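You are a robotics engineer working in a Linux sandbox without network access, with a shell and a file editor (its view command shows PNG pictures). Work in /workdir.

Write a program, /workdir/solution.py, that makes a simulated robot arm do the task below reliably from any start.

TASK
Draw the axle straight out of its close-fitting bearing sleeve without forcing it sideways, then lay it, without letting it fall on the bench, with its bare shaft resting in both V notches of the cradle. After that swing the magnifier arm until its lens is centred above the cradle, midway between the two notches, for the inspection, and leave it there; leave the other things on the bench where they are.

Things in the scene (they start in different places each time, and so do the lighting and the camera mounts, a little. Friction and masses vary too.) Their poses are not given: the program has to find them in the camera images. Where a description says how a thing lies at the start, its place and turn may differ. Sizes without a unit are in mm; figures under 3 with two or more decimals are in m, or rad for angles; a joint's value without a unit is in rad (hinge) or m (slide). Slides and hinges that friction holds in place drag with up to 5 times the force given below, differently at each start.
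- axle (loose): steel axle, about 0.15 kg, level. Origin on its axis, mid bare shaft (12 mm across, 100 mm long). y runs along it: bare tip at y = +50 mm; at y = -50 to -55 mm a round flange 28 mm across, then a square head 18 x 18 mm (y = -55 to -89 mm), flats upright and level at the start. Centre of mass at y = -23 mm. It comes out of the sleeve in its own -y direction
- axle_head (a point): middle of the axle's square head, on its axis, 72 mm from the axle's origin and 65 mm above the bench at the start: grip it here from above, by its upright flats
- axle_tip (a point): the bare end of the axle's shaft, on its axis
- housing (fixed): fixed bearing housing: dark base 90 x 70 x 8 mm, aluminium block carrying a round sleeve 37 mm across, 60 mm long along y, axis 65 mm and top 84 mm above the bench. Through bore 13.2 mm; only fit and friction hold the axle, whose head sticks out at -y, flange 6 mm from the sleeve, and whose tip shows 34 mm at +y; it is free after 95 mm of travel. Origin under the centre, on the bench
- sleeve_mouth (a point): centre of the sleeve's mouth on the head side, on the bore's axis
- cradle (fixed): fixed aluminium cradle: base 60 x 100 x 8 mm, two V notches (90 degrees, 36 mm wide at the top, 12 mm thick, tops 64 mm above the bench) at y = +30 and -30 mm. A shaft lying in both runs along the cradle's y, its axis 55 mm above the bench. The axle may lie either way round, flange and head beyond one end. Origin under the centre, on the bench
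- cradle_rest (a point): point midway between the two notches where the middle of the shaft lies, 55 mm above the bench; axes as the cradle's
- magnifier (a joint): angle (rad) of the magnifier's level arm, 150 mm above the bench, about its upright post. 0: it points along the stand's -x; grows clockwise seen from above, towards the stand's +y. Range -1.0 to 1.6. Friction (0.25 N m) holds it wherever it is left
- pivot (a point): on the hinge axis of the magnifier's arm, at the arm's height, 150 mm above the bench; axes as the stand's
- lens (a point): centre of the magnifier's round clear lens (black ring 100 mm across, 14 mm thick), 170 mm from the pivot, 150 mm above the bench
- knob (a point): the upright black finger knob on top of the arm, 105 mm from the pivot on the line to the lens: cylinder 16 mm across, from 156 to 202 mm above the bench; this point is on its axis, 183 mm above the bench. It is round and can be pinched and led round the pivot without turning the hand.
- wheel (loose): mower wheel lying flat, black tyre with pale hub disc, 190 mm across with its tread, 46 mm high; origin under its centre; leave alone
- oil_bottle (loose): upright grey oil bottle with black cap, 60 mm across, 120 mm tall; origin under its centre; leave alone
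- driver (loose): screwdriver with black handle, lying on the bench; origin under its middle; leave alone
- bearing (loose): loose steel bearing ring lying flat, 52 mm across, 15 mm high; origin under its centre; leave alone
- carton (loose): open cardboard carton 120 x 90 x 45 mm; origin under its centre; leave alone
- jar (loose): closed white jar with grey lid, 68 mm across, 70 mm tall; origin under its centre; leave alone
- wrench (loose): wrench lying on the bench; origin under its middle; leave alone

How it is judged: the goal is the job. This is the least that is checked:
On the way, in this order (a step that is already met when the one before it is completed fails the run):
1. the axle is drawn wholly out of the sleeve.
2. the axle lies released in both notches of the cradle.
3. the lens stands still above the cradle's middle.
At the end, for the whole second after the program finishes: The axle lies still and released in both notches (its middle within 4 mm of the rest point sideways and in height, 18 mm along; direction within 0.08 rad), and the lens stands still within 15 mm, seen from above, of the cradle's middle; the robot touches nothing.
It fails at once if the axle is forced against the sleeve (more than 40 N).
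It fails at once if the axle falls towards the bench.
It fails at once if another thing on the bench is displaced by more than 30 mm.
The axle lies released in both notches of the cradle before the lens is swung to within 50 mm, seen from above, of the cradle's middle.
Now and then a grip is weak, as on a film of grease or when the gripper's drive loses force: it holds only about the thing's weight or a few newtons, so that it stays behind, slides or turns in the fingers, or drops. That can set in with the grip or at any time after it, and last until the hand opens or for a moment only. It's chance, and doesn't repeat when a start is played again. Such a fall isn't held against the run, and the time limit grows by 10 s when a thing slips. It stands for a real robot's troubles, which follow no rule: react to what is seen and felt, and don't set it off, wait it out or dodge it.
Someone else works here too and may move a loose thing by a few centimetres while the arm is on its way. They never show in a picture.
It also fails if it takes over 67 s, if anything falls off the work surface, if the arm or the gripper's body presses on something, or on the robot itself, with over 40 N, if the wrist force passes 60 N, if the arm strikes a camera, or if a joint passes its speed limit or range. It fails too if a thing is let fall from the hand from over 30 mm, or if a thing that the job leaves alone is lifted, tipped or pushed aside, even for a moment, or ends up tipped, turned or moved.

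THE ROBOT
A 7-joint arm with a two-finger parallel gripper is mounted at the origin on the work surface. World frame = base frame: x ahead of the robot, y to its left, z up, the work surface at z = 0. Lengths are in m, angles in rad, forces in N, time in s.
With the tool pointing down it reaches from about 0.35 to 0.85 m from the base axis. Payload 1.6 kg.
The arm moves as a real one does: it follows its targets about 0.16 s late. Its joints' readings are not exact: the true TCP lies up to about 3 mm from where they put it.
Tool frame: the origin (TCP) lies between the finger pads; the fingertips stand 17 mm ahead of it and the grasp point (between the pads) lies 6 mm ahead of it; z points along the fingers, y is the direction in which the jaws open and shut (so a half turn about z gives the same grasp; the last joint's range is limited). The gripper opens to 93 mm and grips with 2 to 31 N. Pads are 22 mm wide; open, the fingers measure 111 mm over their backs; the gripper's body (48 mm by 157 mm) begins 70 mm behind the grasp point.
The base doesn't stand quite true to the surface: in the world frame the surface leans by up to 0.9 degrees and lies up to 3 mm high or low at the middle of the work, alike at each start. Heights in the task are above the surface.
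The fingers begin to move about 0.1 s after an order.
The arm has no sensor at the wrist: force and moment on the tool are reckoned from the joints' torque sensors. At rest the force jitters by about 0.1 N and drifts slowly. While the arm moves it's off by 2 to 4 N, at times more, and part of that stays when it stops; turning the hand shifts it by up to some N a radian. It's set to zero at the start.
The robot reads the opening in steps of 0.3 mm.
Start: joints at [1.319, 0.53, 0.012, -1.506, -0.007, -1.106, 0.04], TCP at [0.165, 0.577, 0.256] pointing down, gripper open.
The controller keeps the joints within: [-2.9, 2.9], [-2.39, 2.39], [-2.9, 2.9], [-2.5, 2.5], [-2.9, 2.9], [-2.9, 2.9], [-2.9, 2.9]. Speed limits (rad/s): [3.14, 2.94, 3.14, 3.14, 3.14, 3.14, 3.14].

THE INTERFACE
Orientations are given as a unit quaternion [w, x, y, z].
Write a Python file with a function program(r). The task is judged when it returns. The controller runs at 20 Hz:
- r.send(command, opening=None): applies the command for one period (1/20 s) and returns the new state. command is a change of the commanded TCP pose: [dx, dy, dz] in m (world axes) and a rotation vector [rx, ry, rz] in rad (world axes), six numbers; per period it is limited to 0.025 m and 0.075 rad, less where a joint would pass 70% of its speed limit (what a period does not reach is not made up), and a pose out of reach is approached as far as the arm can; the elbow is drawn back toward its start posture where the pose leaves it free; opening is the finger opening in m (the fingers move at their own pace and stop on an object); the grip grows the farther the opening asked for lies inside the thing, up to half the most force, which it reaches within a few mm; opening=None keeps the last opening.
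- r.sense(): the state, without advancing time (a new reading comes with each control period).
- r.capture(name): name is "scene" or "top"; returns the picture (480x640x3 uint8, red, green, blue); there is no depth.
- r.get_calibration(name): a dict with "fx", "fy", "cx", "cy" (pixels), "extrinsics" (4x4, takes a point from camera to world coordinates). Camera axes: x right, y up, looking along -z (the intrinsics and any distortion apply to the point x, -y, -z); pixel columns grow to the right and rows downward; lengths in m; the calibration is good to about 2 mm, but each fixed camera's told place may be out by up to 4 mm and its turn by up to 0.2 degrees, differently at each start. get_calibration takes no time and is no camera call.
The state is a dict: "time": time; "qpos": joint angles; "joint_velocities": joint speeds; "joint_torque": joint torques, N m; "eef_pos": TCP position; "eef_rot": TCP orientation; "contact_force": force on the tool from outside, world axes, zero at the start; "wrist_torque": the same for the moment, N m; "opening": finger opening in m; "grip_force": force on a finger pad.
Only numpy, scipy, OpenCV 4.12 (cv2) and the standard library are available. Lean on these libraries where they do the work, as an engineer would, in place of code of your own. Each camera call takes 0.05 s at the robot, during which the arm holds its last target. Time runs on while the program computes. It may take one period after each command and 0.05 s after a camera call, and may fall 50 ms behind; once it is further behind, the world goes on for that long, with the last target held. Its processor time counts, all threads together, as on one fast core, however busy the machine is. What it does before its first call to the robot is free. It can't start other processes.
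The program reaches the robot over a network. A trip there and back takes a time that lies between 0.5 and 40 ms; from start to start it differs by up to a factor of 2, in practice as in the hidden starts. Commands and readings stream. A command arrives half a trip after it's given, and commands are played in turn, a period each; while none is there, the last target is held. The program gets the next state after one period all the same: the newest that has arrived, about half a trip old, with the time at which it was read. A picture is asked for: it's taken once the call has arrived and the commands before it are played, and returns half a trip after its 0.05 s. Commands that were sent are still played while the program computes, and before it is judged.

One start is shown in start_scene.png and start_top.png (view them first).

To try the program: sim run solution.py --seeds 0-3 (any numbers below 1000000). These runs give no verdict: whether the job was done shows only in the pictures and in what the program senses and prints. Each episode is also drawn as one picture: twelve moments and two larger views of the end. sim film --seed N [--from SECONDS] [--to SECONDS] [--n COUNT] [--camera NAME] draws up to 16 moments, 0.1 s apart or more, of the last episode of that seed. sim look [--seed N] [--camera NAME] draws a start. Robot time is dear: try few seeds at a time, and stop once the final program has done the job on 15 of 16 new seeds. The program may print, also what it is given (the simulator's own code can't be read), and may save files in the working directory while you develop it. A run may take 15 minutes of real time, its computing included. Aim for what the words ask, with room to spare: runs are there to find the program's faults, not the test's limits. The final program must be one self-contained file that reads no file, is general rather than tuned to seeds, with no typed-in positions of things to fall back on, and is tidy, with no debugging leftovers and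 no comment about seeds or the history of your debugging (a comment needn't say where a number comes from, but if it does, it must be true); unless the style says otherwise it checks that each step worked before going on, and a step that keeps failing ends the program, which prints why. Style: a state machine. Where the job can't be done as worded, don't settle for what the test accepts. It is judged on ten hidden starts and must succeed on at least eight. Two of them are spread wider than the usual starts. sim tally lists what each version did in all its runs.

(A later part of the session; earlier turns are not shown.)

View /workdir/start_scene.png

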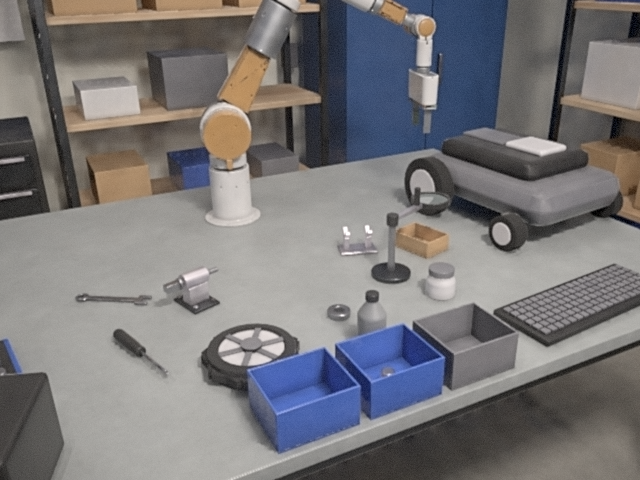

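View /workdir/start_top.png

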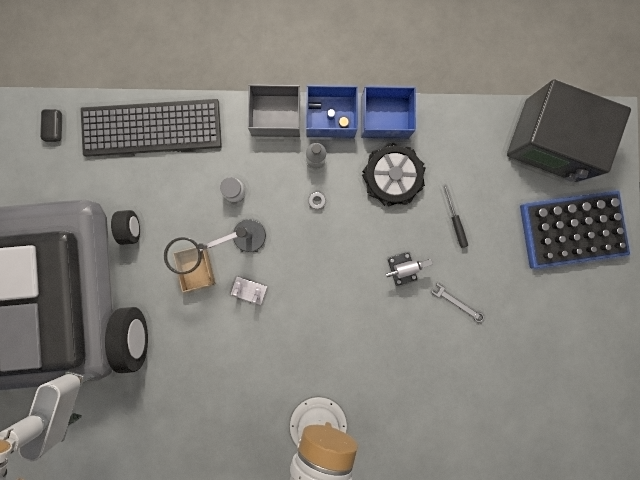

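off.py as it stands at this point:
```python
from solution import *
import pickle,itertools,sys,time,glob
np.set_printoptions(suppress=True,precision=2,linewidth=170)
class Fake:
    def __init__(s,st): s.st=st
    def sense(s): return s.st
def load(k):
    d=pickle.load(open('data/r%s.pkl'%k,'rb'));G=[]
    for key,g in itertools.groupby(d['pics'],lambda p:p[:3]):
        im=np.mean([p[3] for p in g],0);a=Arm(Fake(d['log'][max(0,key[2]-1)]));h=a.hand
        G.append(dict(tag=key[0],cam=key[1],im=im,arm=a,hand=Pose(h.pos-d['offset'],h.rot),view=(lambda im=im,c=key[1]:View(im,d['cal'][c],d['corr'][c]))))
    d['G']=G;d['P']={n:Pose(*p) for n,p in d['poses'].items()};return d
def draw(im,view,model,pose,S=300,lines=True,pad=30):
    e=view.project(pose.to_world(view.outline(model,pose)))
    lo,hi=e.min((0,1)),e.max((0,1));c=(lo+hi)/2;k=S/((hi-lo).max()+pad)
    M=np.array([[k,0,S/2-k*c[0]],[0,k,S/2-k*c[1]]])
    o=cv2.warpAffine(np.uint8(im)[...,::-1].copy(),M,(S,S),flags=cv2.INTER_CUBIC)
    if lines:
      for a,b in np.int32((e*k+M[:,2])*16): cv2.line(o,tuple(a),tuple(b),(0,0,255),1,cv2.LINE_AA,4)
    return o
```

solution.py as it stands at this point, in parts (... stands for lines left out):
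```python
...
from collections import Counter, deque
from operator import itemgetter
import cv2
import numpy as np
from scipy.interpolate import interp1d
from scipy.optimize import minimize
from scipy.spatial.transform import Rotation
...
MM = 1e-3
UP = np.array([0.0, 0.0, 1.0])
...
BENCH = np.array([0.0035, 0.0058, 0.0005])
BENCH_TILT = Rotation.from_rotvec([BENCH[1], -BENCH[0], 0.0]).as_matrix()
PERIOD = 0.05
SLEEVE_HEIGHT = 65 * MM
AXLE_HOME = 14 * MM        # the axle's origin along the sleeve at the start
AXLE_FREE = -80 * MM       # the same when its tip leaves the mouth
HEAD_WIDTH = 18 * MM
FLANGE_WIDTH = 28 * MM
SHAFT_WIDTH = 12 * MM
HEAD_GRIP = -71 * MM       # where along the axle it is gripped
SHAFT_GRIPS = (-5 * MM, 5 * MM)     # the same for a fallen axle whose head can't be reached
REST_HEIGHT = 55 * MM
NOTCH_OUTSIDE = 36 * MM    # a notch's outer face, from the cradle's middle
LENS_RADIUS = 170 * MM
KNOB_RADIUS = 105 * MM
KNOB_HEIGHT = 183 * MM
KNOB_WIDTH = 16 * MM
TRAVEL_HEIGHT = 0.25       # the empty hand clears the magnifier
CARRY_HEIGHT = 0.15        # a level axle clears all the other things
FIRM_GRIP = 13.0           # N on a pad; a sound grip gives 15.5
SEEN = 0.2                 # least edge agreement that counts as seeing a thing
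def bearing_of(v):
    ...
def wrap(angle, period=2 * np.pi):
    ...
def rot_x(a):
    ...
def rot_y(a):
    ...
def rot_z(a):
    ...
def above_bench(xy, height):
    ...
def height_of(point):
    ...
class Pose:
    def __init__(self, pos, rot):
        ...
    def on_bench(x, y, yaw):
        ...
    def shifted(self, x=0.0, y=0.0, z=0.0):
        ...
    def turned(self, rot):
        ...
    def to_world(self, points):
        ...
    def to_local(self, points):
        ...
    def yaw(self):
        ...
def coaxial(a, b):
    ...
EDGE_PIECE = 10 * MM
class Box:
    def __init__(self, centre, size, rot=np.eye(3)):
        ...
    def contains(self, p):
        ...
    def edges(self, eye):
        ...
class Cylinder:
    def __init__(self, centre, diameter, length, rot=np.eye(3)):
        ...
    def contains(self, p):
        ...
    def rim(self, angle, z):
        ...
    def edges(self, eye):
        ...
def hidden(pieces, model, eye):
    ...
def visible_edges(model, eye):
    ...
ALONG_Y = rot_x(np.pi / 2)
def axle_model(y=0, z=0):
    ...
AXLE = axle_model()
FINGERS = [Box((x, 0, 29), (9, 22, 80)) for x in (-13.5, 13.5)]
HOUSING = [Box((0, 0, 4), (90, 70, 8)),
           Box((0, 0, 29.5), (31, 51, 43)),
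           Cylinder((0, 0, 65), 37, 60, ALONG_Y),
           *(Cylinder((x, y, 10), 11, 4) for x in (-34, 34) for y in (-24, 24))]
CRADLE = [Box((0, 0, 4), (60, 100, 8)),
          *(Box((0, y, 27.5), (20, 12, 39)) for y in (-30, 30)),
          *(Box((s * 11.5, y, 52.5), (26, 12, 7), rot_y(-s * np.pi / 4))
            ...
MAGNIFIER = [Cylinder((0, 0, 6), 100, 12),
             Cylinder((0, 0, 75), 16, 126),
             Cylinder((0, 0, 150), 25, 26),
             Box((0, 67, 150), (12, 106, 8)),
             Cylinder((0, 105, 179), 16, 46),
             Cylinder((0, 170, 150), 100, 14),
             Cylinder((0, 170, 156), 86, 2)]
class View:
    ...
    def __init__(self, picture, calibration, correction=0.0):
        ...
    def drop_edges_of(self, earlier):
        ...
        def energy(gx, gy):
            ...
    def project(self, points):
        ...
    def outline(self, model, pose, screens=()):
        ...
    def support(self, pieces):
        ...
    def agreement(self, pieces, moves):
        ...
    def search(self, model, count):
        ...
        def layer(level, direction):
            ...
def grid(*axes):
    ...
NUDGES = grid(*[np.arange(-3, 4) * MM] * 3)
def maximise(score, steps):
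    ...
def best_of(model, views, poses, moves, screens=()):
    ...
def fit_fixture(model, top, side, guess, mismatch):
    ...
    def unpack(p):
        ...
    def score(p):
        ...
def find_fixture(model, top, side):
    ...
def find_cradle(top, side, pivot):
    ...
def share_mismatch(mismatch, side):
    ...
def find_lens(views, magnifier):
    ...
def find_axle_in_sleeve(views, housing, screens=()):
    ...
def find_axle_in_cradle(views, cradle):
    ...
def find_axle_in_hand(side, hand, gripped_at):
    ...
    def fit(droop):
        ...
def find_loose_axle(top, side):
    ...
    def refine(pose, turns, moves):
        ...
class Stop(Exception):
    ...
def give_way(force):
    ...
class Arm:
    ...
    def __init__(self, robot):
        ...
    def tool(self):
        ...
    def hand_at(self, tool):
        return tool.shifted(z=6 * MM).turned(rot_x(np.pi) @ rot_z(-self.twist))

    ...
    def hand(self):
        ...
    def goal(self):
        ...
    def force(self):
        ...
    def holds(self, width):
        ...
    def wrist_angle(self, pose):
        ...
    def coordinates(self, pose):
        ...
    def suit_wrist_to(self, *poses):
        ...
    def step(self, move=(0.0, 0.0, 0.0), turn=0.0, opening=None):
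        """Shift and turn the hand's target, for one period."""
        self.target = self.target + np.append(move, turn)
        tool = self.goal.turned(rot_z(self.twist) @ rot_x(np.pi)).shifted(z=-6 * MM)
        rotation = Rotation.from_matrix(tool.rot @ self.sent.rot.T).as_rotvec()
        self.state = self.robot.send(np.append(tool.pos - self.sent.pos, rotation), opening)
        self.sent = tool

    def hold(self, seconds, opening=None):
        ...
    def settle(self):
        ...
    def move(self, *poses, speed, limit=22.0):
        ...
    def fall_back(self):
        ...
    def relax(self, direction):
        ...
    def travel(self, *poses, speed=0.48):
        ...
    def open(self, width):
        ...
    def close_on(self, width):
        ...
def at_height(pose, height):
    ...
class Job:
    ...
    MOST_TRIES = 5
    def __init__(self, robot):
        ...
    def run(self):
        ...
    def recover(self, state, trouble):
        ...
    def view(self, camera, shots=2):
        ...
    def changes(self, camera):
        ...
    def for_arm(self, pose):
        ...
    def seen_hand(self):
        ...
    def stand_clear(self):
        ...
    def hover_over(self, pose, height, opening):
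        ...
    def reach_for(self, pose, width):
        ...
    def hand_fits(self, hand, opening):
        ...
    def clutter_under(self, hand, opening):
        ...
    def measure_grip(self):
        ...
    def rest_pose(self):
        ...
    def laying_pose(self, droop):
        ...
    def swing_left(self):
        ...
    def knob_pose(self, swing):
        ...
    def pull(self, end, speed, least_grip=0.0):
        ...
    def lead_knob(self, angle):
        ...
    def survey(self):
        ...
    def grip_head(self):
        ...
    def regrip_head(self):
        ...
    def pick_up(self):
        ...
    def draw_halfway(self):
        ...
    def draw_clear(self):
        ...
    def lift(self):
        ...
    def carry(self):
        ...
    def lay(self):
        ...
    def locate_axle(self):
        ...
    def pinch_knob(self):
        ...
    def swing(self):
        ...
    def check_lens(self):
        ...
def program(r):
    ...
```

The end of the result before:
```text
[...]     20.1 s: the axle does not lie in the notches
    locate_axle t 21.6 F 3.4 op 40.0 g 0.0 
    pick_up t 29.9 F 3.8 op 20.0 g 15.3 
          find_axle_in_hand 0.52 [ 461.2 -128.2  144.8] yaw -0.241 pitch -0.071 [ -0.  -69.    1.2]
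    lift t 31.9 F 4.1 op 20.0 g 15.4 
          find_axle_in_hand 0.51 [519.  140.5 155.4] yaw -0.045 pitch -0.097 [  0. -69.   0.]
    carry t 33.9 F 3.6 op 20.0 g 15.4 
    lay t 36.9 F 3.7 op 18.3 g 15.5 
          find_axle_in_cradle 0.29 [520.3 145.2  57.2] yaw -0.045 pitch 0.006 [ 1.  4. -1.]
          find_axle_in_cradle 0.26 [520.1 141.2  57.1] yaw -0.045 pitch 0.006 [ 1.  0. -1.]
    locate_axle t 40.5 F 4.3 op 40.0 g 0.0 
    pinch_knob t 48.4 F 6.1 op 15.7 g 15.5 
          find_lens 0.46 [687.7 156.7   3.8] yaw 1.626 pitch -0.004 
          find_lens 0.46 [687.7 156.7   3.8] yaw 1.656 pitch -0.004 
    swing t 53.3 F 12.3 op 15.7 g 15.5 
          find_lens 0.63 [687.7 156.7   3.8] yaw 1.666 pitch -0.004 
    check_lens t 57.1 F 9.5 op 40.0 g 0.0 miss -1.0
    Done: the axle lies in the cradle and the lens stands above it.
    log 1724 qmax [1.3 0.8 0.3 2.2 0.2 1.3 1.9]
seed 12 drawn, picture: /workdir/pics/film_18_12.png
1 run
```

```bash
cd /workdir; sim run dev.py --seeds 100-104 | cut -c1-130
```

```text
seed 100: ran (40.87 s, 1.62 s of it while the program computed)
  peaks (forces smoothed over 0.04 s; joint_speed as a share of its limit): {'wrist_N': 10.06, 'joint_speed': 0.41}
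  printed:
          find_fixture 0.50 [ 556.6 -110.5    1.8] yaw -0.323 pitch 0.007 
          find_fixture 0.63 [597.  158.8   3.5] yaw 0.227 pitch 0.005 
          find_cradle 0.48 [430.6 176.5   3. ] yaw -0.017 pitch 0.006 
    survey t 1.6 F 0.0 op 93.2 g 0.0 
    grip_head t 9.6 F 5.3 op 18.0 g 15.4 [-1.4  0.5 -0. ]
          find_axle_in_sleeve 0.38 [ 538.4 -163.8   66.4] yaw -0.323 pitch 0.007 [  0.3 -54.5  -1.7]
    draw_halfway t 12.6 F 7.1 op 18.0 g 15.3 
    draw_clear t 15.0 F 3.3 op 18.0 g 15.4 
          find_axle_in_hand 0.47 [ 523.7 -209.2  153.1] yaw -0.324 pitch 0.008 [ -0. -69.  -2.]
    lift t 16.6 F 2.6 op 18.0 g 15.4 
          find_axle_in_hand 0.45 [430.6 174.6 156.7] yaw -0.018 pitch 0.033 [ -0. -70.  -1.]
    carry t 19.0 F 2.4 op 18.0 g 15.4 
    lay t 21.7 F 6.9 op 18.0 g 15.5 
          find_axle_in_cradle 0.36 [430.5 178.2  58. ] yaw -0.017 pitch 0.006 [ 0.  2. -0.]
          find_axle_in_cradle 0.34 [430.4 175.2  58. ] yaw -0.017 pitch 0.006 [ 0. -1. -0.]
    locate_axle t 25.1 F 7.5 op 40.0 g 0.0 
    pinch_knob t 32.6 F 6.9 op 15.7 g 15.5 
          find_lens 0.41 [598.4 163.7   3.5] yaw 1.497 pitch -0.003 
    swing t 36.2 F 13.6 op 15.7 g 15.5 
          find_lens 0.56 [598.4 163.7   3.5] yaw 1.477 pitch -0.003 
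    check_lens t 39.6 F 7.9 op 40.0 g 0.0 miss 3.0
    Done: the axle lies in the cradle and the lens stands above it.
    log 8085 qmax [1.3 0.7 0.4 2.1 0.2 1.2 1.8]
seed 101: ran (41.19 s, 1.75 s of it while the program computed)
  peaks (forces smoothed over 0.04 s; joint_speed as a share of its limit): {'wrist_N': 11.6, 'joint_speed': 0.44}
  printed:
          find_fixture 0.50 [ 571.6 -139.2    1.7] yaw 0.066 pitch 0.006 
          find_fixture 0.61 [649.4 222.9   4.1] yaw 0.523 pitch 0.003 
          find_cradle 0.40 [482.9 189.6   3.3] yaw 0.108 pitch 0.005 
    survey t 1.6 F 0.0 op 93.2 g 0.0 
    grip_head t 9.8 F 8.2 op 18.0 g 15.4 [-2.2 -0.1 -0. ]
          find_axle_in_sleeve 0.39 [ 574.4 -183.5   66.4] yaw 0.066 pitch 0.006 [  0.9 -71.7  -1.9]
    draw_halfway t 12.8 F 8.2 op 18.0 g 15.4 
    draw_clear t 15.3 F 4.7 op 18.0 g 15.4 
          find_axle_in_hand 0.57 [ 580.5 -244.4  152.2] yaw 0.066 pitch 0.007 [  0. -72.  -1.]
    lift t 16.8 F 4.0 op 18.0 g 15.4 
          find_axle_in_hand 0.46 [482.5 189.5 153.8] yaw 0.107 pitch 0.033 [ -0.  -71.9   2. ]
    carry t 19.4 F 3.9 op 18.0 g 15.4 
    lay t 22.1 F 10.3 op 18.0 g 15.5 
          find_axle_in_cradle 0.37 [481.4 192.1  57.3] yaw 0.108 pitch 0.005 [-1.  3. -1.]
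          find_axle_in_cradle 0.35 [482.6 190.3  58.3] yaw 0.108 pitch 0.005 [-0.  1. -0.]
    locate_axle t 25.6 F 8.5 op 40.0 g 0.0 
    pinch_knob t 32.7 F 5.7 op 15.7 g 15.5 
          find_lens 0.51 [649.5 222.9   4.1] yaw 1.753 pitch -0.004 
    swing t 36.4 F 13.8 op 15.7 g 15.5 
          find_lens 0.66 [649.5 222.9   4.1] yaw 1.753 pitch -0.004 
    check_lens t 39.8 F 6.3 op 40.0 g 0.0 miss 2.6
    Done: the axle lies in the cradle and the lens stands above it.
    log 7231 qmax [1.3 0.8 0.3 2.  0.2 1.2 2.1]
seed 102: ran (42.76 s, 1.85 s of it while the program computed)
  peaks (forces smoothed over 0.04 s; joint_speed as a share of its limit): {'wrist_N': 13.13, 'joint_speed': 0.49}
  printed:
          find_fixture 0.48 [ 427.3 -105.6    1.4] yaw -0.138 pitch 0.006 
          find_fixture 0.65 [652.9 196.1   3.9] yaw 0.272 pitch 0.005 
          find_cradle 0.43 [483.4 201.3   3.4] yaw 0.414 pitch 0.004 
    survey t 1.6 F 0.0 op 93.2 g 0.0 
    grip_head t 9.5 F 4.5 op 18.0 g 15.4 [-2.4  0.3 -0. ]
          find_axle_in_sleeve 0.41 [ 417.7 -154.9   66.1] yaw -0.138 pitch 0.006 [  0.2 -68.5  -1.6]
    draw_halfway t 12.5 F 3.8 op 18.0 g 15.4 
    draw_clear t 14.9 F 2.6 op 18.0 g 15.4 
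          find_axle_in_hand 0.44 [ 409.1 -215.6  150.7] yaw -0.138 pitch 0.008 [ -0. -69.   0.]
    lift t 16.5 F 3.0 op 18.0 g 15.4 
          find_axle_in_hand 0.50 [482.1 203.1 156.3] yaw 0.413 pitch 0.005 [ -0. -74.  -2.]
    carry t 19.1 F 2.9 op 18.0 g 15.4 
    lay t 21.6 F 7.8 op 18.0 g 15.5 
          find_axle_in_cradle 0.35 [483.7 202.3  59.4] yaw 0.414 pitch 0.004 [1. 1. 1.]
          find_axle_in_cradle 0.31 [483.7 202.3  59.4] yaw 0.414 pitch 0.004 [1. 1. 1.]
    locate_axle t 25.2 F 7.8 op 40.0 g 0.0 
    pinch_knob t 32.6 F 2.8 op 15.7 g 15.5 
          find_lens 0.51 [650.1 193.7   3.9] yaw 1.492 pitch -0.003 
          find_lens 0.51 [650.1 193.7   3.9] yaw 1.522 pitch -0.003 
    swing t 38.0 F 14.7 op 15.7 g 15.5 
          find_lens 0.64 [650.1 193.7   3.9] yaw 1.522 pitch -0.003 
    check_lens t 41.5 F 7.3 op 40.0 g 0.0 miss 0.5
    Done: the axle lies in the cradle and the lens stands above it.
    log 147 qmax [1.3 0.8 0.4 2.1 0.2 1.3 2.1]
seed 103: ran (41.86 s, 1.84 s of it while the program computed)
  peaks (forces smoothed over 0.04 s; joint_speed as a share of its limit): {'wrist_N': 9.75, 'joint_speed': 0.57}
  printed:
          find_fixture 0.46 [ 608.7 -265.3    1.1] yaw 0.259 pitch 0.005 
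          find_fixture 0.61 [595.1 258.7   4.1] yaw 0.582 pitch 0.003 
          find_cradle 0.44 [425.4 274.8   3.6] yaw -0.306 pitch 0.007 
    survey t 1.6 F 0.0 op 93.2 g 0.0 
    grip_head t 9.4 F 3.3 op 18.0 g 15.4 [-0.8 -0.2 -0. ]
          find_axle_in_sleeve 0.27 [ 619.7 -318.2   65.9] yaw 0.259 pitch 0.005 [ -0.2 -67.6  -1.3]
    draw_halfway t 12.5 F 4.2 op 18.0 g 15.4 
    draw_clear t 14.9 F 4.3 op 18.0 g 15.5 
          find_axle_in_hand 0.41 [ 634.4 -375.4  151.7] yaw 0.259 pitch 0.007 [ -0. -70.  -1.]
    lift t 16.5 F 4.4 op 18.0 g 15.5 
          find_axle_in_hand 0.58 [425.1 274.4 154.4] yaw -0.306 pitch 0.008 [ -0. -71.   0.]
    carry t 20.6 F 4.1 op 18.0 g 15.5 
    lay t 23.3 F 7.2 op 18.0 g 15.5 
          find_axle_in_cradle 0.34 [424.9 276.7  57.6] yaw -0.306 pitch 0.007 [-1.  2. -1.]
          find_axle_in_cradle 0.36 [426.5 275.2  57.6] yaw -0.306 pitch 0.007 [ 1.  1. -1.]
    locate_axle t 26.4 F 7.5 op 40.0 g 0.0 
    pinch_knob t 32.8 F 6.0 op 15.7 g 15.5 
          find_lens 0.44 [594.1 252.6   4.1] yaw 1.422 pitch -0.003 
          find_lens 0.45 [594.1 252.6   4.1] yaw 1.442 pitch -0.003 
    swing t 36.8 F 12.3 op 15.7 g 15.5 
          find_lens 0.61 [594.1 252.6   4.1] yaw 1.432 pitch -0.003 
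    check_lens t 40.6 F 10.4 op 40.0 g 0.0 miss 1.4
    Done: the axle lies in the cradle and the lens stands above it.
    log 2365 qmax [1.4 1.  0.2 2.1 0.1 1.3 2.5]
seed 104: ran (41.63 s, 1.86 s of it while the program computed)
  peaks (forces smoothed over 0.04 s; joint_speed as a share of its limit): {'wrist_N': 14.16, 'joint_speed': 0.41}
  printed:
          find_fixture 0.51 [602.9   5.8   2.6] yaw -0.250 pitch 0.006 
          find_fixture 0.63 [644.5 117.1   3.4] yaw 0.500 pitch 0.003 
          find_cradle 0.43 [479.  135.9   3. ] yaw -0.009 pitch 0.006 
    survey t 1.5 F 0.0 op 93.2 g 0.0 
    grip_head t 8.6 F 2.9 op 18.0 g 15.5 [-0.2  0.  -0. ]
          find_axle_in_sleeve 0.55 [593.7 -37.6  67.4] yaw -0.250 pitch 0.006 [  0.1 -70.5  -1.5]
    draw_halfway t 11.6 F 3.3 op 18.0 g 15.5 
    draw_clear t 14.0 F 3.1 op 18.0 g 15.5 
          find_axle_in_hand 0.65 [578.2 -97.6 154. ] yaw -0.251 pitch 0.008 [ -0. -71.  -2.]
    lift t 15.6 F 3.4 op 18.0 g 15.5 
          find_axle_in_hand 0.47 [479.2 134.9 154. ] yaw -0.011 pitch 0.007 [ -0. -71.   0.]
    carry t 17.5 F 3.3 op 18.0 g 15.5 
    lay t 20.1 F 6.8 op 18.0 g 15.5 
          find_axle_in_cradle 0.41 [479.8 136.6  57. ] yaw -0.009 pitch 0.006 [ 1.  1. -1.]
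          find_axle_in_cradle 0.43 [479.8 136.6  57. ] yaw -0.009 pitch 0.006 [ 1.  1. -1.]
    locate_axle t 23.8 F 7.4 op 40.0 g 0.0 
    pinch_knob t 31.7 F 8.5 op 15.7 g 15.5 
          find_lens 0.47 [646.7 117.6   3.4] yaw 1.440 pitch -0.003 
          find_lens 0.43 [646.7 117.6   3.4] yaw 1.460 pitch -0.003 
    swing t 36.7 F 15.2 op 15.7 g 15.5 
          find_lens 0.62 [646.7 117.6   3.4] yaw 1.450 pitch -0.003 
    check_lens t 40.3 F 8.4 op 40.0 g 0.0 miss 2.0
    Done: the axle lies in the cradle and the lens stands above it.
    log 5288 qmax [1.3 0.8 0.4 2.  0.2 1.2 1.6]
seed 100 drawn, picture: /workdir/pics/film_23_100.png
seed 101 drawn, picture: /workdir/pics/film_23_101.png
seed 102 drawn, picture: /workdir/pics/film_23_102.png
seed 103 drawn, picture: /workdir/pics/film_23_103.png
seed 104 drawn, picture: /workdir/pics/film_23_104.png
5 run
```

```bash
cd /workdir; python3 -c "
from off import *
d=load(7231);H=d['P']['housing'];L=d['log'];i=[x['tag'] for x in L].index('draw_halfway')
for x in L[i-36:i:2]+L[i:i+110:6]: print(x['tag'],round(x['opening']*1e3,1),round(x['grip_force'],1),x['contact_force']@H.rot,H.to_local(x['eef_pos'])*1e3,H.to_local(x['tgt'][:3])*1e3)
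"
sed -e 's/tool = self.goal.turned(/tool = self.goal.turned(rot_x(LEAN[0]) @ /; s/rot_z(-self.twist))/rot_z(-self.twist) @ rot_x(-LEAN[0]))/; s/^HEAD_GRIP = -71/HEAD_GRIP = -75/' dev.py > lean.py; cat >> lean.py <<'E'
LEAN=[0.0]
def ramp(arm,to):
    for a in np.linspace(LEAN[0],to,30): LEAN[0]=a;arm.step()
_h,_m=Job.hover_over,Job.measure_grip;_first=[1]
def h(s,*a):
    _h(s,*a)
    if _first: _first.pop();ramp(s.arm,0.85);s.arm.hold(.5)
def m(s):
    if LEAN[0]: ramp(s.arm,0)
    return _m(s)
Job.hover_over,Job.measure_grip=h,m
E
sim run lean.py --seeds 7 | cut -c1-130;  sim film --seed 7 --from 22 --to 31 --n 12 --camera scene
```

```text
grip_head 27.7 0.0 [-2.54  0.94  0.1 ] [  0.16 -56.76  69.68] [ -0. -57.  63.]
grip_head 26.6 0.0 [-2.59  0.87  0.09] [  0.15 -56.74  69.66] [ -0. -57.  63.]
grip_head 25.2 0.0 [-2.41  0.66  0.22] [  0.12 -56.77  69.66] [ -0. -57.  63.]
grip_head 23.7 0.5 [-3.37  0.83  0.39] [ -0.1  -56.81  69.6 ] [ -0. -57.  63.]
grip_head 22.3 1.1 [-3.03  0.8   0.72] [ -0.49 -56.91  69.52] [ -0. -57.  63.]
grip_head 20.9 1.9 [-4.67  0.87  2.64] [ -0.95 -56.98  69.54] [ -0. -57.  63.]
grip_head 19.4 2.6 [-6.5   0.64  4.01] [ -1.54 -57.01  69.47] [ -0.72 -57.    63.  ]
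grip_head 19.2 2.4 [-6.39 -0.44  2.62] [ -1.71 -57.    69.52] [ -1.44 -57.    63.  ]
grip_head 19.2 2.2 [-6.28 -0.1   1.81] [ -1.74 -56.97  69.58] [ -1.44 -57.    63.  ]
grip_head 19.2 2.3 [-6.13 -0.21  1.94] [ -1.71 -56.97  69.63] [ -1.44 -57.    63.  ]
grip_head 19.2 2.4 [-6.15 -0.16  2.44] [ -1.71 -56.97  69.63] [ -1.44 -57.    63.  ]
grip_head 19.2 2.5 [-6.48 -0.21  2.59] [ -1.71 -56.96  69.6 ] [ -1.44 -57.    63.  ]
grip_head 19.2 2.5 [-6.47 -0.05  2.51] [ -1.7  -56.96  69.61] [ -1.44 -57.    63.  ]
grip_head 19.2 2.5 [-6.56 -0.1   2.36] [ -1.71 -56.95  69.6 ] [ -1.44 -57.    63.  ]
grip_head 18.0 15.4 [-6.88  0.8   4.4 ] [ -2.22 -56.97  69.51] [ -1.44 -57.    63.  ]
grip_head 18.0 15.4 [-7.48  0.49  3.28] [ -2.2  -56.96  69.56] [ -1.44 -57.    63.  ]
grip_head 18.0 15.4 [-7.34  0.24  3.36] [ -2.19 -56.96  69.58] [ -2.2 -57.   63. ]
grip_head 18.0 15.4 [-6.18  0.23  3.24] [ -2.24 -56.96  69.57] [ -2.2 -57.   63. ]
draw_halfway 18.0 15.4 [-6.59  0.22  2.95] [ -2.25 -56.94  69.65] [ -2.2  -57.15  63.  ]
draw_halfway 18.0 15.4 [-5.14  1.61  3.41] [ -2.28 -57.41  69.51] [ -2.2 -61.2  63. ]
draw_halfway 18.0 15.4 [-5.93  0.4   1.64] [ -2.05 -64.53  69.7 ] [ -2.19 -68.65  62.98]
draw_halfway 18.0 15.4 [-5.    0.34 -0.64] [ -1.88 -72.2   69.67] [ -2.19 -76.15  62.93]
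draw_halfway 18.0 15.4 [-4.52  0.91 -0.41] [ -1.75 -79.73  69.61] [ -2.14 -83.65  62.88]
draw_halfway 18.0 15.4 [-4.5   1.14  0.4 ] [ -1.63 -87.25  69.58] [ -2.09 -91.15  62.78]
draw_halfway 18.0 15.4 [-2.95 -0.46 -0.69] [ -1.58 -94.75  69.51] [ -2.01 -98.65  62.72]
draw_halfway 18.0 15.4 [-1.79  1.2   0.87] [  -1.61 -102.21   69.37] [  -1.92 -106.15   62.65]
draw_halfway 18.0 15.4 [-1.61  0.54 -1.34] [  -1.58 -109.71   69.28] [  -1.75 -113.47   62.55]
draw_halfway 18.0 15.4 [-2.21  1.28 -1.73] [  -1.48 -114.92   69.13] [  -1.46 -116.16   62.46]
draw_clear 18.0 15.4 [-2.43  1.38 -0.37] [  -1.33 -115.83   69.15] [  -1.39 -116.61   62.44]
draw_clear 18.0 15.4 [-1.61  0.75 -0.94] [  -1.16 -118.36   69.08] [  -1.21 -121.4    62.3 ]
draw_clear 18.0 15.4 [-3.56  0.27 -0.1 ] [  -0.99 -125.92   68.9 ] [  -1.01 -131.15   62.22]
draw_clear 18.0 15.4 [-3.4   1.48 -1.1 ] [  -0.81 -136.3    68.81] [  -0.91 -141.65   62.14]
draw_clear 18.0 15.4 [-2.51  1.11  0.37] [  -0.63 -146.66   68.73] [  -0.7  -151.99   62.02]
draw_clear 18.0 15.4 [-1.97 -0.63 -0.14] [  -0.16 -157.07   68.62] [  -0.49 -162.26   61.87]
draw_clear 18.0 15.4 [-2.92  0.23 -0.55] [  -0.18 -167.27   68.46] [  -0.29 -172.64   61.76]
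draw_clear 18.0 15.4 [-1.36  1.02 -0.64] [  -0.09 -175.4    68.28] [  -0.03 -177.18   61.66]
lift 18.0 15.4 [-1.96  0.18 -0.19] [   0.18 -177.02   68.34] [   0.02 -177.44   62.04]
seed 7: ran (46.99 s, 1.66 s of it while the program computed)
  peaks (forces smoothed over 0.04 s; joint_speed as a share of its limit): {'wrist_N': 12.62, 'joint_speed': 0.44}
  printed:
          find_fixture 0.51 [ 494.6 -134.4    1.5] yaw -0.192 pitch 0.006 
          find_fixture 0.63 [616.  112.3   3.3] yaw 0.235 pitch 0.005 
          find_cradle 0.48 [449.  119.3   2.8] yaw 0.008 pitch 0.006 
    survey t 1.5 F 0.0 op 93.2 g 0.0 
    grip_head t 10.8 F 4.8 op 18.0 g 15.4 [-0.8  0.2 -0. ]
          find_axle_in_sleeve 0.31 [ 486.1 -176.9   66.2] yaw -0.192 pitch 0.006 [ -0.  -74.6  -1.4]
    draw_halfway t 13.8 F 4.9 op 18.0 g 15.4 
    draw_clear t 16.2 F 3.1 op 18.0 g 15.5 
          find_axle_in_hand 0.47 [ 470.4 -259.8   96.1] yaw -0.193 pitch -0.825 [  0. -75.  -0.]
    lift t 19.3 F 3.4 op 18.0 g 15.5 
          find_axle_in_hand 0.47 [449.2  95.8 177.1] yaw 0.002 pitch -0.831 [ -0. -78.   0.]
    carry t 22.1 F 4.3 op 18.0 g 15.5 
    lay t 25.7 F 4.9 op 18.0 g 15.5 
          find_axle_in_cradle 0.31 [447.8 123.9  58.8] yaw 0.008 pitch 0.006 [-1.  5.  1.]
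          find_axle_in_cradle 0.22 [447.8 121.9  58.8] yaw 0.008 pitch 0.006 [-1.  3.  1.]
    locate_axle t 29.4 F 3.5 op 40.0 g 0.0 
    pinch_knob t 36.9 F 6.2 op 15.7 g 15.5 
          find_lens 0.49 [616.3 114.3   3.3] yaw 1.515 pitch -0.003 
          find_lens 0.49 [616.3 114.3   3.3] yaw 1.535 pitch -0.003 
    swing t 42.2 F 11.8 op 15.7 g 15.5 
          find_lens 0.62 [616.3 114.3   3.3] yaw 1.545 pitch -0.003 
    check_lens t 45.7 F 6.9 op 40.0 g 0.0 miss -0.7
    Done: the axle lies in the cradle and the lens stands above it.
    log 9464 qmax [1.3 1.  0.4 2.1 0.6 1.4 2.4]
seed 7 drawn, picture: /workdir/pics/film_24_7.png
1 run
picture: /workdir/pics/part_1_7.png
```

View /workdir/pics/part_1_7.png

```bash
cd /workdir; sed -n '1,48p;/^# -* the arm/,$p' solution.py; awk 'length>100' solution.py
```

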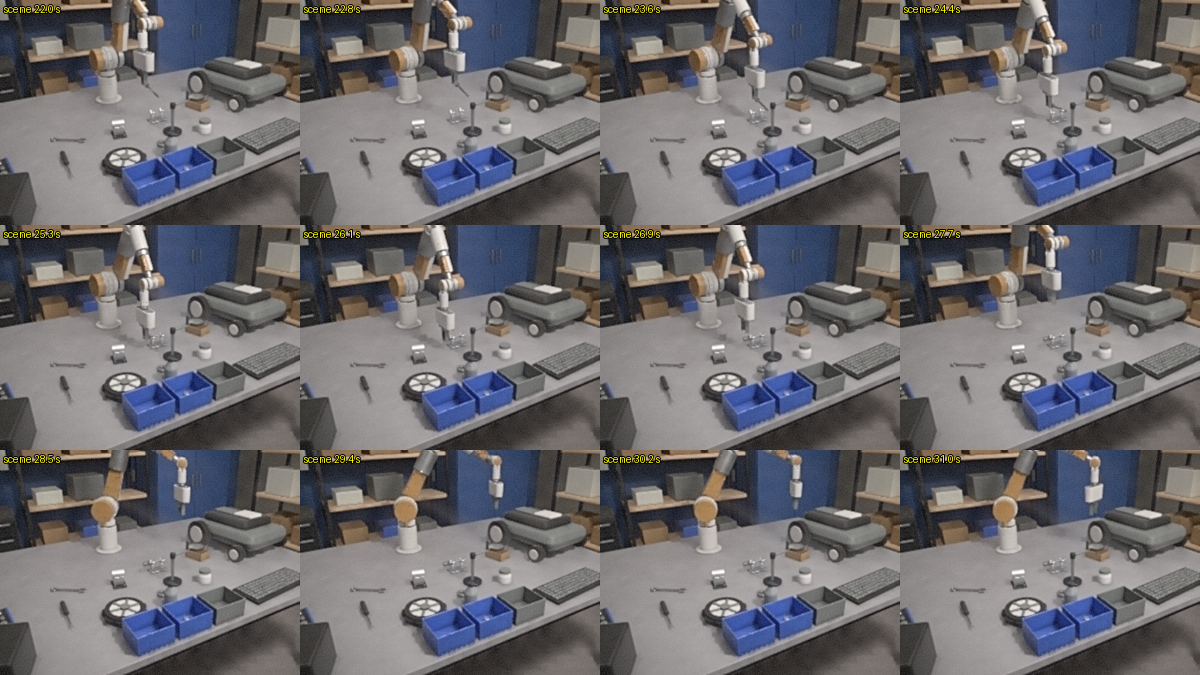

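```text
"""Draw an axle out of its sleeve, lay it in the cradle and swing the magnifier over it.

Things are found by matching edge models to both cameras. The arm is stiff, so grips are centred
by touch and every move in contact gives way to sideways force. Job is the state machine.
"""
from collections import Counter, deque
from operator import itemgetter

import cv2
import numpy as np
from scipy.interpolate import interp1d
from scipy.optimize import minimize
from scipy.spatial.transform import Rotation

cv2.setNumThreads(1)

MM = 1e-3
UP = np.array([0.0, 0.0, 1.0])

# The bench's surface in the base frame, measured by touch: z = BENCH @ (x, y, 1).
BENCH = np.array([0.0035, 0.0058, 0.0005])
BENCH_TILT = Rotation.from_rotvec([BENCH[1], -BENCH[0], 0.0]).as_matrix()

PERIOD = 0.05
SLEEVE_HEIGHT = 65 * MM
AXLE_HOME = 14 * MM        # the axle's origin along the sleeve at the start
AXLE_FREE = -80 * MM       # the same when its tip leaves the mouth
HEAD_WIDTH = 18 * MM
FLANGE_WIDTH = 28 * MM
SHAFT_WIDTH = 12 * MM
HEAD_GRIP = -71 * MM       # where along the axle it is gripped
SHAFT_GRIPS = (-5 * MM, 5 * MM)     # the same for a fallen axle whose head can't be reached
REST_HEIGHT = 55 * MM
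NOTCH_OUTSIDE = 36 * MM    # a notch's outer face, from the cradle's middle
LENS_RADIUS = 170 * MM
KNOB_RADIUS = 105 * MM
KNOB_HEIGHT = 183 * MM
KNOB_WIDTH = 16 * MM
TRAVEL_HEIGHT = 0.25       # the empty hand clears the magnifier
CARRY_HEIGHT = 0.15        # a level axle clears all the other things
FIRM_GRIP = 13.0           # N on a pad; a sound grip gives 15.5
SEEN = 0.2                 # least edge agreement that counts as seeing a thing


# ---------------------------------------------------------------- geometry

def bearing_of(v):
    return np.arctan2(v[1], v[0])
# ---------------------------------------------------------------- the arm

class Stop(Exception):
    """The job can't go on; the message says why."""


def give_way(force):
    """How far to yield to a force in one period; small readings are the estimate's own error."""
    return np.clip((force - np.clip(force, -2.0, 2.0)) * 0.015, -0.25, 0.25) * MM


class Arm:
    """Moves the hand, which always points down at the bench.

    The hand's frame lies at the grasp point, with x across the jaws and z up.
    """

    def __init__(self, robot):
        self.robot = robot
        self.state = robot.sense()
        self.start = self.sent = self.tool
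        self.unloaded = self.force  # the force reading just before the last grip
        self.twist = np.pi / 2      # heading of the tool's x axis in the hand's frame
        self.target = self.coordinates(self.hand)

    @property
    def tool(self):
        turn = Rotation.from_quat(np.roll(self.state["eef_rot"], -1))
        return Pose(self.state["eef_pos"], turn.as_matrix())

    def hand_at(self, tool):
        return tool.shifted(z=6 * MM).turned(rot_x(np.pi) @ rot_z(-self.twist))

    @property
    def hand(self):
        return self.hand_at(self.tool)

    @property
    def goal(self):
        """The commanded pose of the hand."""
        return Pose(self.target[:3].copy(), BENCH_TILT @ rot_z(self.target[3]))

    @property
    def force(self):
        return np.asarray(self.state["contact_force"])

    def holds(self, width):
        return abs(self.state["opening"] - width) < 3.5 * MM

    def wrist_angle(self, pose):
        return wrap(pose.yaw + self.twist - bearing_of(pose.pos))

    def coordinates(self, pose):
        """(x, y, z, yaw), with yaw wound so that the last joint stays within its range."""
        return np.append(pose.pos, bearing_of(pose.pos) - self.twist + self.wrist_angle(pose))

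    def suit_wrist_to(self, *poses):
        """Swap the fingers' roles if the last joint can't turn through these poses as it is."""
        if np.abs(np.unwrap([self.wrist_angle(pose) for pose in poses])).max() > 2.6:
            self.target[3] += 2 * self.twist
            self.twist = -self.twist

    def step(self, move=(0.0, 0.0, 0.0), turn=0.0, opening=None):
        """Shift and turn the hand's target, for one period."""
        self.target = self.target + np.append(move, turn)
        tool = self.goal.turned(rot_z(self.twist) @ rot_x(np.pi)).shifted(z=-6 * MM)
        rotation = Rotation.from_matrix(tool.rot @ self.sent.rot.T).as_rotvec()
        self.state = self.robot.send(np.append(tool.pos - self.sent.pos, rotation), opening)
        self.sent = tool

    def hold(self, seconds, opening=None):
        """Keep still; returns the mean force at the end."""
        forces = []
        for _ in range(round(seconds / PERIOD)):
            self.step(opening=opening)
            forces.append(self.force)
        return np.mean(forces[-3:], axis=0)

    def settle(self):
        """Come to rest, and take up the true pose if the controller has cut a command short."""
        self.hold(0.3)
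        if np.linalg.norm(self.tool.pos - self.sent.pos) > 6 * MM:
            self.hold(0.4)
            self.sent, self.target = self.tool, self.coordinates(self.hand)

    def move(self, *poses, speed, limit=22.0):
        """Move through the poses, rounding the corners; stops and returns False on a contact."""
        legs = np.diff([self.target, *map(self.coordinates, poses)], axis=0)
        lengths = np.linalg.norm(legs[:, :3], axis=1)
        times = np.max([1.6 * lengths / speed, 1.6 * np.abs(legs[:, 3]) / 1.3,
                        2.0 * np.sqrt(lengths) + PERIOD], axis=0)
        starts = np.append(0, np.cumsum(times[:-1] - 0.25 * np.minimum(times[:-1], times[1:])))
        origin, unloaded = self.target.copy(), self.force
        for t in np.arange(PERIOD, starts[-1] + times[-1] + PERIOD, PERIOD):
            done = (1 - np.cos(np.pi * np.clip((t - starts) / times, 0, 1))) / 2
            change = origin + done @ legs - self.target
            self.step(change[:3], change[3])
            if np.linalg.norm(self.force - unloaded) > limit:
                self.fall_back()
                return False
        return True

    def fall_back(self):
        """Bring the target back to where the hand has been stopped."""
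        lead = self.hand.pos - self.target[:3]
        count = int(np.linalg.norm(lead) / 0.02) + 1
        for _ in range(count):
            self.step(lead / count)

    def relax(self, direction):
        """Stop pushing along a direction."""
        self.step(direction * (direction @ (self.hand.pos - self.target[:3])))

    def travel(self, *poses, speed=0.48):
        if not self.move(*poses, speed=speed):
            raise Stop("the arm ran into something")

    def open(self, width):
        """Open the fingers gently."""
        for opening in np.arange(self.state["opening"], width, 2.5 * MM):
            self.step(opening=opening)
        self.hold(0.25, width)

    def close_on(self, width):
        """Grip a thing that can't shift: close slowly, and centre on it when one pad touches."""
        across, start = self.goal.rot[:, 0], min(self.state["opening"], width + 20 * MM)
        recent = deque([self.hold(0.5, start)], maxlen=5)
        for opening in np.arange(start, width, -0.7 * MM):
            self.step(opening=opening)
            push = (self.force - recent[0]) @ across
            recent.append(self.force)
            if abs(push) > 2.0:
                gap = max(0.0, self.state["opening"] - width) / 2
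                for _ in range(4):
                    self.step(np.sign(push) * gap / 4 * across)
                recent = deque([self.hold(0.5)], maxlen=5)
        self.unloaded = recent[0]
        self.hold(0.3, 0.0)
        self.relax(across)
        self.hold(0.15)


def at_height(pose, height):
    """A level hand pose above or below a pose."""
    return Pose(above_bench(pose.pos, height), BENCH_TILT @ rot_z(pose.yaw))


# ---------------------------------------------------------------- the job

class Job:
    """The state machine: each state is a method that returns the next state, or None when done."""

    MOST_TRIES = 5

    def __init__(self, robot):
        self.robot = robot
        self.arm = Arm(robot)
        self.corrections = {"top": 0.0, "scene": 0.0}
        self.first_views = {}
        self.housing = self.cradle = self.magnifier = self.axle = None
        self.offset = np.zeros(3)   # where the arm feels a thing, less where the cameras see it
        self.grip = None            # the grasp point in the axle's frame
        self.droop = 0.0            # how far the axle has turned tip down between the pads
        self.trouble = ""

    def run(self):
        state, tries = self.survey, Counter()
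        while state:
            tries[state] += 1
            if tries[state] > self.MOST_TRIES:
                raise Stop(f"step '{state.__name__}' was tried too often; last, {self.trouble}")
            state = state()

    # -------- helpers

    def recover(self, state, trouble):
        self.trouble = trouble
        print(f"{self.arm.state['time']:.1f} s: {trouble}")
        return state

    def view(self, camera, shots=2):
        picture = np.mean([self.robot.capture(camera) for _ in range(shots)], 0, np.float32)
        return View(picture, self.robot.get_calibration(camera), self.corrections[camera])

    def changes(self, camera):
        """A view of what has moved since the start."""
        view = self.view(camera)
        view.drop_edges_of(self.first_views[camera])
        return view

    def for_arm(self, pose):
        return Pose(pose.pos + self.offset, BENCH_TILT @ rot_z(pose.yaw))

    def seen_hand(self):
        return Pose(self.arm.hand.pos - self.offset, self.arm.hand.rot)

    def stand_clear(self):
        """Let go and return to the start pose, so that pictures compare with the first ones."""
        arm = self.arm
        arm.open(40 * MM)
        arm.travel(at_height(arm.goal, TRAVEL_HEIGHT), arm.hand_at(arm.start))

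    def hover_over(self, pose, height, opening):
        """Bring the open hand to rest above a grasp."""
        arm = self.arm
        arm.step(opening=opening)
        path = [pose.shifted(z=height)]
        if np.linalg.norm((pose.pos - arm.goal.pos)[:2]) > 0.07:
            path[:0] = [at_height(arm.goal, TRAVEL_HEIGHT), at_height(pose, TRAVEL_HEIGHT)]
        arm.travel(*path)
        arm.settle()

    def reach_for(self, pose, width):
        """Come down on a thing that stands free and grip it; says whether it is held."""
        arm, pose = self.arm, self.for_arm(pose)
        self.hover_over(pose, 35 * MM, width + 28 * MM)
        if not arm.move(pose, speed=0.06, limit=9.0):
            return False
        arm.close_on(width)
        return arm.holds(width)

    def hand_fits(self, hand, opening):
        """Whether the hand can come down to this pose without meeting a fixture."""
        fixtures = (HOUSING, self.housing), (CRADLE, self.cradle), (MAGNIFIER, self.magnifier)
        points = np.vstack([hand.to_local(pose.to_world(visible_edges(model, UP).reshape(-1, 3)))
                            for model, pose in fixtures])
        x, y, z = np.abs(points[:, 0]), np.abs(points[:, 1]), points[:, 2]
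        fingers = (x < opening / 2 + 13 * MM) & (y < 15 * MM) & (z > -10 * MM)
        body = (x < 84 * MM) & (y < 30 * MM) & (z > 70 * MM)
        return not (fingers | body).any()

    def clutter_under(self, hand, opening):
        """How strongly the first picture shows edges where the fingers would come down."""
        top = self.first_views["top"]
        spots = grid(np.linspace(-1, 1, 21) * (opening / 2 + 12 * MM),
                     np.linspace(-13, 13, 9) * MM, [0.0])
        u, v = np.rint(top.project(hand.to_world(spots))).astype(int).T
        return np.mean(np.hypot(top.gx[v, u, 0], top.gy[v, u, 0]) > 15)

    def measure_grip(self):
        """See how the axle lies in the hand; says whether it is there."""
        self.arm.settle()
        if self.arm.state["opening"] < SHAFT_WIDTH / 2:
            return False
        hand = self.seen_hand()
        side = self.changes("scene")
        score, axle = find_axle_in_hand(side, hand, self.grip[1])
        unmoved, _ = best_of(AXLE, [side], [hand.turned(rot_x(-self.droop)).shifted(*-self.grip)],
                             NUDGES, [(FINGERS, hand)])
        if score > max(SEEN, unmoved + 0.04):
            along = axle.rot[:, 1] @ hand.rot
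            self.grip, self.droop = axle.to_local(hand.pos), np.arctan2(-along[2], along[1])
        return True

    def rest_pose(self):
        """The axle's pose in the cradle, with its head at the end farther from the lens."""
        rest = self.cradle.shifted(z=REST_HEIGHT)
        lens = self.magnifier.shifted(y=LENS_RADIUS).pos
        return rest if rest.to_local(lens)[1] > 0 else rest.turned(rot_z(np.pi))

    def laying_pose(self, droop):
        """The hand's pose when the shaft, drooping so far, rests in the far notch."""
        notch = self.rest_pose().shifted(y=NOTCH_OUTSIDE, z=-6 * MM * np.sqrt(2))
        hand = notch.turned(rot_x(-droop)).shifted(
            y=self.grip[1] - NOTCH_OUTSIDE + 10 * MM * np.sin(droop),
            z=self.grip[2] + 6 * MM * np.hypot(1, np.cos(droop)))
        return self.for_arm(Pose(hand.pos, notch.rot))

    def swing_left(self):
        """The angle through which the magnifier's arm has yet to turn."""
        return wrap(bearing_of(self.magnifier.to_local(self.cradle.pos)) - np.pi / 2)

    def knob_pose(self, swing):
        return self.magnifier.turned(rot_z(swing)).shifted(y=KNOB_RADIUS, z=KNOB_HEIGHT)

    def pull(self, end, speed, least_grip=0.0):
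        """Pull the axle along the bore to end, giving way sideways; says whether it got there."""
        arm, axes, pace = self.arm, self.housing.rot, 0.0
        distance = self.housing.to_local(self.axle.pos)[1] - end
        while distance > 0 and arm.holds(HEAD_WIDTH) and arm.state["grip_force"] >= least_grip:
            pace = min(pace + 0.15 * MM, speed * PERIOD, distance / 4 + 0.2 * MM)
            force = (arm.force - arm.unloaded) @ axes
            if np.linalg.norm(force) > 25:
                arm.fall_back()
                break
            move = give_way(force)
            move[1] = -pace * np.clip((12 - np.hypot(force[0], force[2])) / 6, 0.2, 1)
            arm.step(axes @ move)
            distance += move[1]
        arm.hold(0.2)
        self.axle = Pose(self.seen_hand().shifted(*-self.grip).pos, axes)
        return distance <= 0 and arm.holds(HEAD_WIDTH) and arm.state["grip_force"] >= least_grip

    def lead_knob(self, angle):
        """Lead the knob round the pivot, giving way across its path; says whether it came along."""
        arm = self.arm
        end = arm.hand.pos + self.knob_pose(angle).pos - self.knob_pose(0.0).pos
        count = int((0.4 + 1.8 * abs(angle)) / PERIOD)
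        angles = angle * (1 - np.cos(np.linspace(0, np.pi, count))) / 2
        for a, b in zip(angles, angles[1:]):
            axes = arm.goal.rot
            force = (arm.force - arm.unloaded) @ axes
            if np.linalg.norm(force) > 30 or arm.state["opening"] < KNOB_WIDTH / 2:
                arm.fall_back()
                return False
            move = self.knob_pose(b).pos - self.knob_pose(a).pos
            arm.step(move + axes @ (give_way(force) * (0, 2, 1)), b - a)
        # The hinge's friction holds the hand back from its target, so push on until it is there.
        onwards = -np.sign(angle) * arm.goal.rot[:, 0]
        for _ in range(30):
            short = (end - arm.hand.pos) @ onwards
            if short < 0.7 * MM or np.linalg.norm(arm.force - arm.unloaded) > 30:
                break
            arm.step(min(0.15 * short, 0.6 * MM) * onwards)
        arm.relax(onwards)
        arm.hold(0.2)
        return True

    # -------- states

    def survey(self):
        """Find the housing, the magnifier and the cradle, and reconcile the two cameras."""
        self.corrections = {"top": 0.0, "scene": 0.0}
        top, side = self.view("top", 3), self.view("scene", 4)
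        housing_score, housing, mismatch_a = find_fixture(
            HOUSING + axle_model(AXLE_HOME / MM, SLEEVE_HEIGHT / MM), top, side)
        if housing_score < SEEN:
            return self.recover(self.survey, "the housing was not found")
        magnifier_score, magnifier, mismatch_b = find_fixture(MAGNIFIER, top, side)
        if magnifier_score < SEEN:
            return self.recover(self.survey, "the magnifier was not found")
        top_move, side_move = share_mismatch((mismatch_a + mismatch_b) / 2, side)
        top.eye += top_move
        side.eye += side_move
        self.corrections = {"top": top_move, "scene": side_move}
        self.first_views = {"top": top, "scene": side}
        self.housing = Pose(housing.pos + top_move, housing.rot)
        self.magnifier = Pose(magnifier.pos + top_move, magnifier.rot)
        self.axle = self.housing.shifted(y=AXLE_HOME, z=SLEEVE_HEIGHT)
        cradle_score, self.cradle = find_cradle(top, side, self.magnifier.pos)
        if cradle_score < SEEN:
            return self.recover(self.survey, "the cradle was not found")
        return self.grip_head

    def grip_head(self):
        """Grip the head of the axle in the sleeve, and learn from it how far off the cameras are."""
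        self.grip, self.droop = np.array([0.0, HEAD_GRIP, -MM]), 0.0
        head = self.axle.shifted(y=HEAD_GRIP, z=-2 * MM)
        self.arm.suit_wrist_to(head)
        if not self.reach_for(head, HEAD_WIDTH):
            if self.arm.holds(FLANGE_WIDTH):
                self.offset -= 4 * MM * head.rot[:, 1]
            return self.recover(self.regrip_head, "the fingers missed the axle's head")
        across = head.rot[:, 0]
        self.offset += across * (across @ (self.seen_hand().pos - head.pos))
        return self.draw_halfway

    def regrip_head(self):
        """Let go of the axle, which the sleeve still bears, and see how far it has come."""
        self.arm.open(HEAD_WIDTH + 28 * MM)
        self.arm.travel(self.arm.goal.shifted(z=45 * MM))
        self.arm.hold(0.15)
        score, self.axle = find_axle_in_sleeve([self.view("scene")], self.housing)
        return self.grip_head if score > 1.25 * SEEN else self.locate_axle

    def pick_up(self):
        """Pick up a stray axle: by the head if there is room, else by the middle of the shaft."""
        arm, options = self.arm, []
        for y, width in ((HEAD_GRIP, HEAD_WIDTH), *((y, SHAFT_WIDTH) for y in SHAFT_GRIPS)):
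            hand, opening = self.axle.shifted(y=y), width + 20 * MM
            hand = at_height(hand, max(height_of(hand.pos), 14.5 * MM))
            if 0.28 < np.hypot(*hand.pos[:2]) < 0.86 and self.hand_fits(hand, opening):
                options.append((max(self.clutter_under(hand, opening), 0.05), hand, width, opening))
        if not options:
            raise Stop("the axle lies where the hand can't reach it")
        _, hand, width, opening = min(options, key=itemgetter(0))
        arm.suit_wrist_to(hand)
        grasp = self.for_arm(hand)
        self.hover_over(grasp, 22 * MM, opening)
        if not arm.move(grasp, speed=0.02, limit=7.0):
            arm.move(arm.goal.shifted(z=1.5 * MM), speed=0.02, limit=np.inf)
        arm.close_on(width)
        if not width - 3 * MM < arm.state["opening"] < width * np.sqrt(2) + MM:
            return self.recover(self.locate_axle, "the fingers missed the axle")
        upright = Pose(self.axle.pos, hand.rot)
        self.droop = -np.arcsin(self.axle.rot[:, 1] @ hand.rot[:, 2])
        self.grip = upright.turned(rot_x(-self.droop)).to_local(hand.pos)
        return self.lift

    def draw_halfway(self):
        """Draw the axle as far as the sleeve still bears it, and see that it has kept up."""
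        if not self.pull(AXLE_FREE + 35 * MM, 0.025, FIRM_GRIP):
            return self.recover(self.regrip_head, "the grip did not hold for the pull")
        side, fingers = self.view("scene"), (FINGERS, self.seen_hand())
        score, seen = find_axle_in_sleeve([side], self.housing, [fingers])
        kept_up, _ = best_of(AXLE, [side], [self.axle], NUDGES, [fingers, (HOUSING, self.housing)])
        if score > max(SEEN, kept_up) and self.axle.to_local(seen.pos)[1] > 7 * MM:
            return self.recover(self.regrip_head, "the axle slid in the fingers")
        return self.draw_clear

    def draw_clear(self):
        """Draw on until the tip is out, even if the head should slide to the pads' edge."""
        if not self.pull(AXLE_FREE - 26 * MM, 0.035):
            return self.recover(self.locate_axle, "the axle did not follow the pull")
        return self.lift

    def lift(self):
        lifted = self.arm.move(self.arm.goal.shifted(z=15 * MM), speed=0.05, limit=12.0)
        if not lifted:
            return self.recover(self.locate_axle, "the axle is caught on something")
        self.arm.travel(at_height(self.arm.goal, CARRY_HEIGHT), speed=0.2)
        if not self.measure_grip():
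            return self.recover(self.locate_axle, "the axle was lost on lifting")
        return self.carry

    def carry(self):
        """Take the axle over the cradle, keeping wide of the magnifier's post."""
        arm, height = self.arm, CARRY_HEIGHT + 0.11 * max(0.0, np.sin(self.droop))
        start, end = at_height(arm.goal, height), at_height(self.laying_pose(0.0), height)
        to_post = (self.magnifier.pos - self.cradle.pos) / LENS_RADIUS
        excess = max(0.0, (start.pos - end.pos) @ to_post - 0.1)
        arm.travel(start, Pose(start.pos - excess * to_post, start.rot), end, speed=0.35)
        if not self.measure_grip():
            return self.recover(self.locate_axle, "the axle was lost on the way")
        return self.lay

    def lay(self):
        """Lower the shaft into the notches until they bear it.

        An axle that droops goes into the far notch first, which levers it level again.
        """
        arm, axes = self.arm, self.rest_pose().rot
        droops = np.linspace(max(self.droop, 0.0) + 0.16, 0.0, 40)
        path = np.array([self.laying_pose(droop).pos for droop in droops])
        sink = 2.5 * MM + 40 * MM * max(0.0, -self.droop)
        path = np.vstack([path, path[-1] - sink * UP])
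        first = Pose(path[0], axes)
        height = max(height_of(first.pos), height_of(arm.goal.pos))
        arm.travel(at_height(arm.goal, height), at_height(first, height), first, speed=0.2)
        unloaded = arm.hold(0.3)
        marks = np.append(0, np.cumsum(np.linalg.norm(np.diff(path, axis=0), axis=1)))
        place = interp1d(marks, path, axis=0)
        gone = 0.0
        while gone < marks[-1]:
            left, force = marks[-1] - gone, (arm.force - unloaded) @ axes
            if force[2] > (5.0 if left < 6 * MM else 12.0):
                break
            ahead = min(marks[-1], gone + np.clip(left / 12, 0.4 * MM, 4 * MM))
            arm.step(place(ahead) - place(gone) + 2 * give_way(force[0]) * axes[:, 0])
            gone = ahead
        if marks[-1] - gone > sink + 10 * MM:
            arm.fall_back()
            return self.recover(self.carry, "the axle met something above the notches")
        arm.hold(0.15)
        return self.locate_axle

    def locate_axle(self):
        """Let go and see where the axle is: in the cradle, in the sleeve or elsewhere."""
        self.stand_clear()
        views = [self.changes("top"), self.changes("scene")]
        cradle_score, in_cradle = find_axle_in_cradle(views, self.cradle)
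        self.axle = in_cradle
        # From above, an axle that has tipped looks much like one that lies in both notches.
        if min(cradle_score, find_axle_in_cradle(views[1:], self.cradle)[0]) < SEEN:
            sleeve_score, in_sleeve = find_axle_in_sleeve([self.view("top"), self.view("scene")],
                                                          self.housing)
            score, self.axle = max((cradle_score, in_cradle), (sleeve_score, in_sleeve),
                                   find_loose_axle(*views), key=itemgetter(0))
            if score < 0.8 * SEEN:
                return self.recover(self.locate_axle, "the axle can't be seen")
            if coaxial(self.axle, in_sleeve):
                self.axle = in_sleeve
                return self.grip_head
        if coaxial(self.axle, in_cradle) and abs(self.cradle.to_local(in_cradle.pos)[1]) < 15 * MM:
            return self.pinch_knob
        return self.recover(self.pick_up, "the axle does not lie in the notches")

    def pinch_knob(self):
        """Pinch the knob with the pads square to its path, so that one of them pushes it."""
        self.arm.suit_wrist_to(self.knob_pose(0.0), self.knob_pose(self.swing_left()))
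        if not self.reach_for(self.knob_pose(0.0), KNOB_WIDTH):
            return self.recover(self.check_lens, "the fingers missed the knob")
        return self.swing

    def swing(self):
        """Swing the lens over the cradle, then trim it by what the side camera sees."""
        for _ in range(3):
            if not self.lead_knob(self.swing_left()):
                return self.recover(self.check_lens, "the knob did not follow the hand")
            score, seen = find_lens([self.view("scene")], self.magnifier)
            knob = seen.shifted(y=KNOB_RADIUS, z=KNOB_HEIGHT).pos
            if score < SEEN or np.linalg.norm(knob - self.seen_hand().pos) > 15 * MM:
                break
            self.magnifier = seen
            if abs(self.swing_left()) * LENS_RADIUS < 3 * MM:
                break
        return self.check_lens

    def check_lens(self):
        """Let go and see whether the lens is above the cradle's middle."""
        self.stand_clear()
        score, magnifier = find_lens([self.view("top"), self.view("scene")], self.magnifier)
        if score < SEEN:
            return self.recover(self.check_lens, "the lens can't be seen")
        self.magnifier = magnifier
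        miss = abs(self.swing_left()) * LENS_RADIUS
        if miss > 8 * MM:
            return self.recover(self.pinch_knob, f"the lens is {miss / MM:.0f} mm off the middle")
        return None


def program(r):
    try:
        Job(r).run()
        print("Done: the axle lies in the cradle and the lens stands above it.")
    except Stop as reason:
        print(f"Stopped: {reason}.")
    bearing, radius = grid(np.arange(0, 2 * np.pi, 0.015), LENS_RADIUS + np.array([-3, 0, 3]) * MM).T
        """Grip the head of the axle in the sleeve, and learn from it how far off the cameras are."""
```

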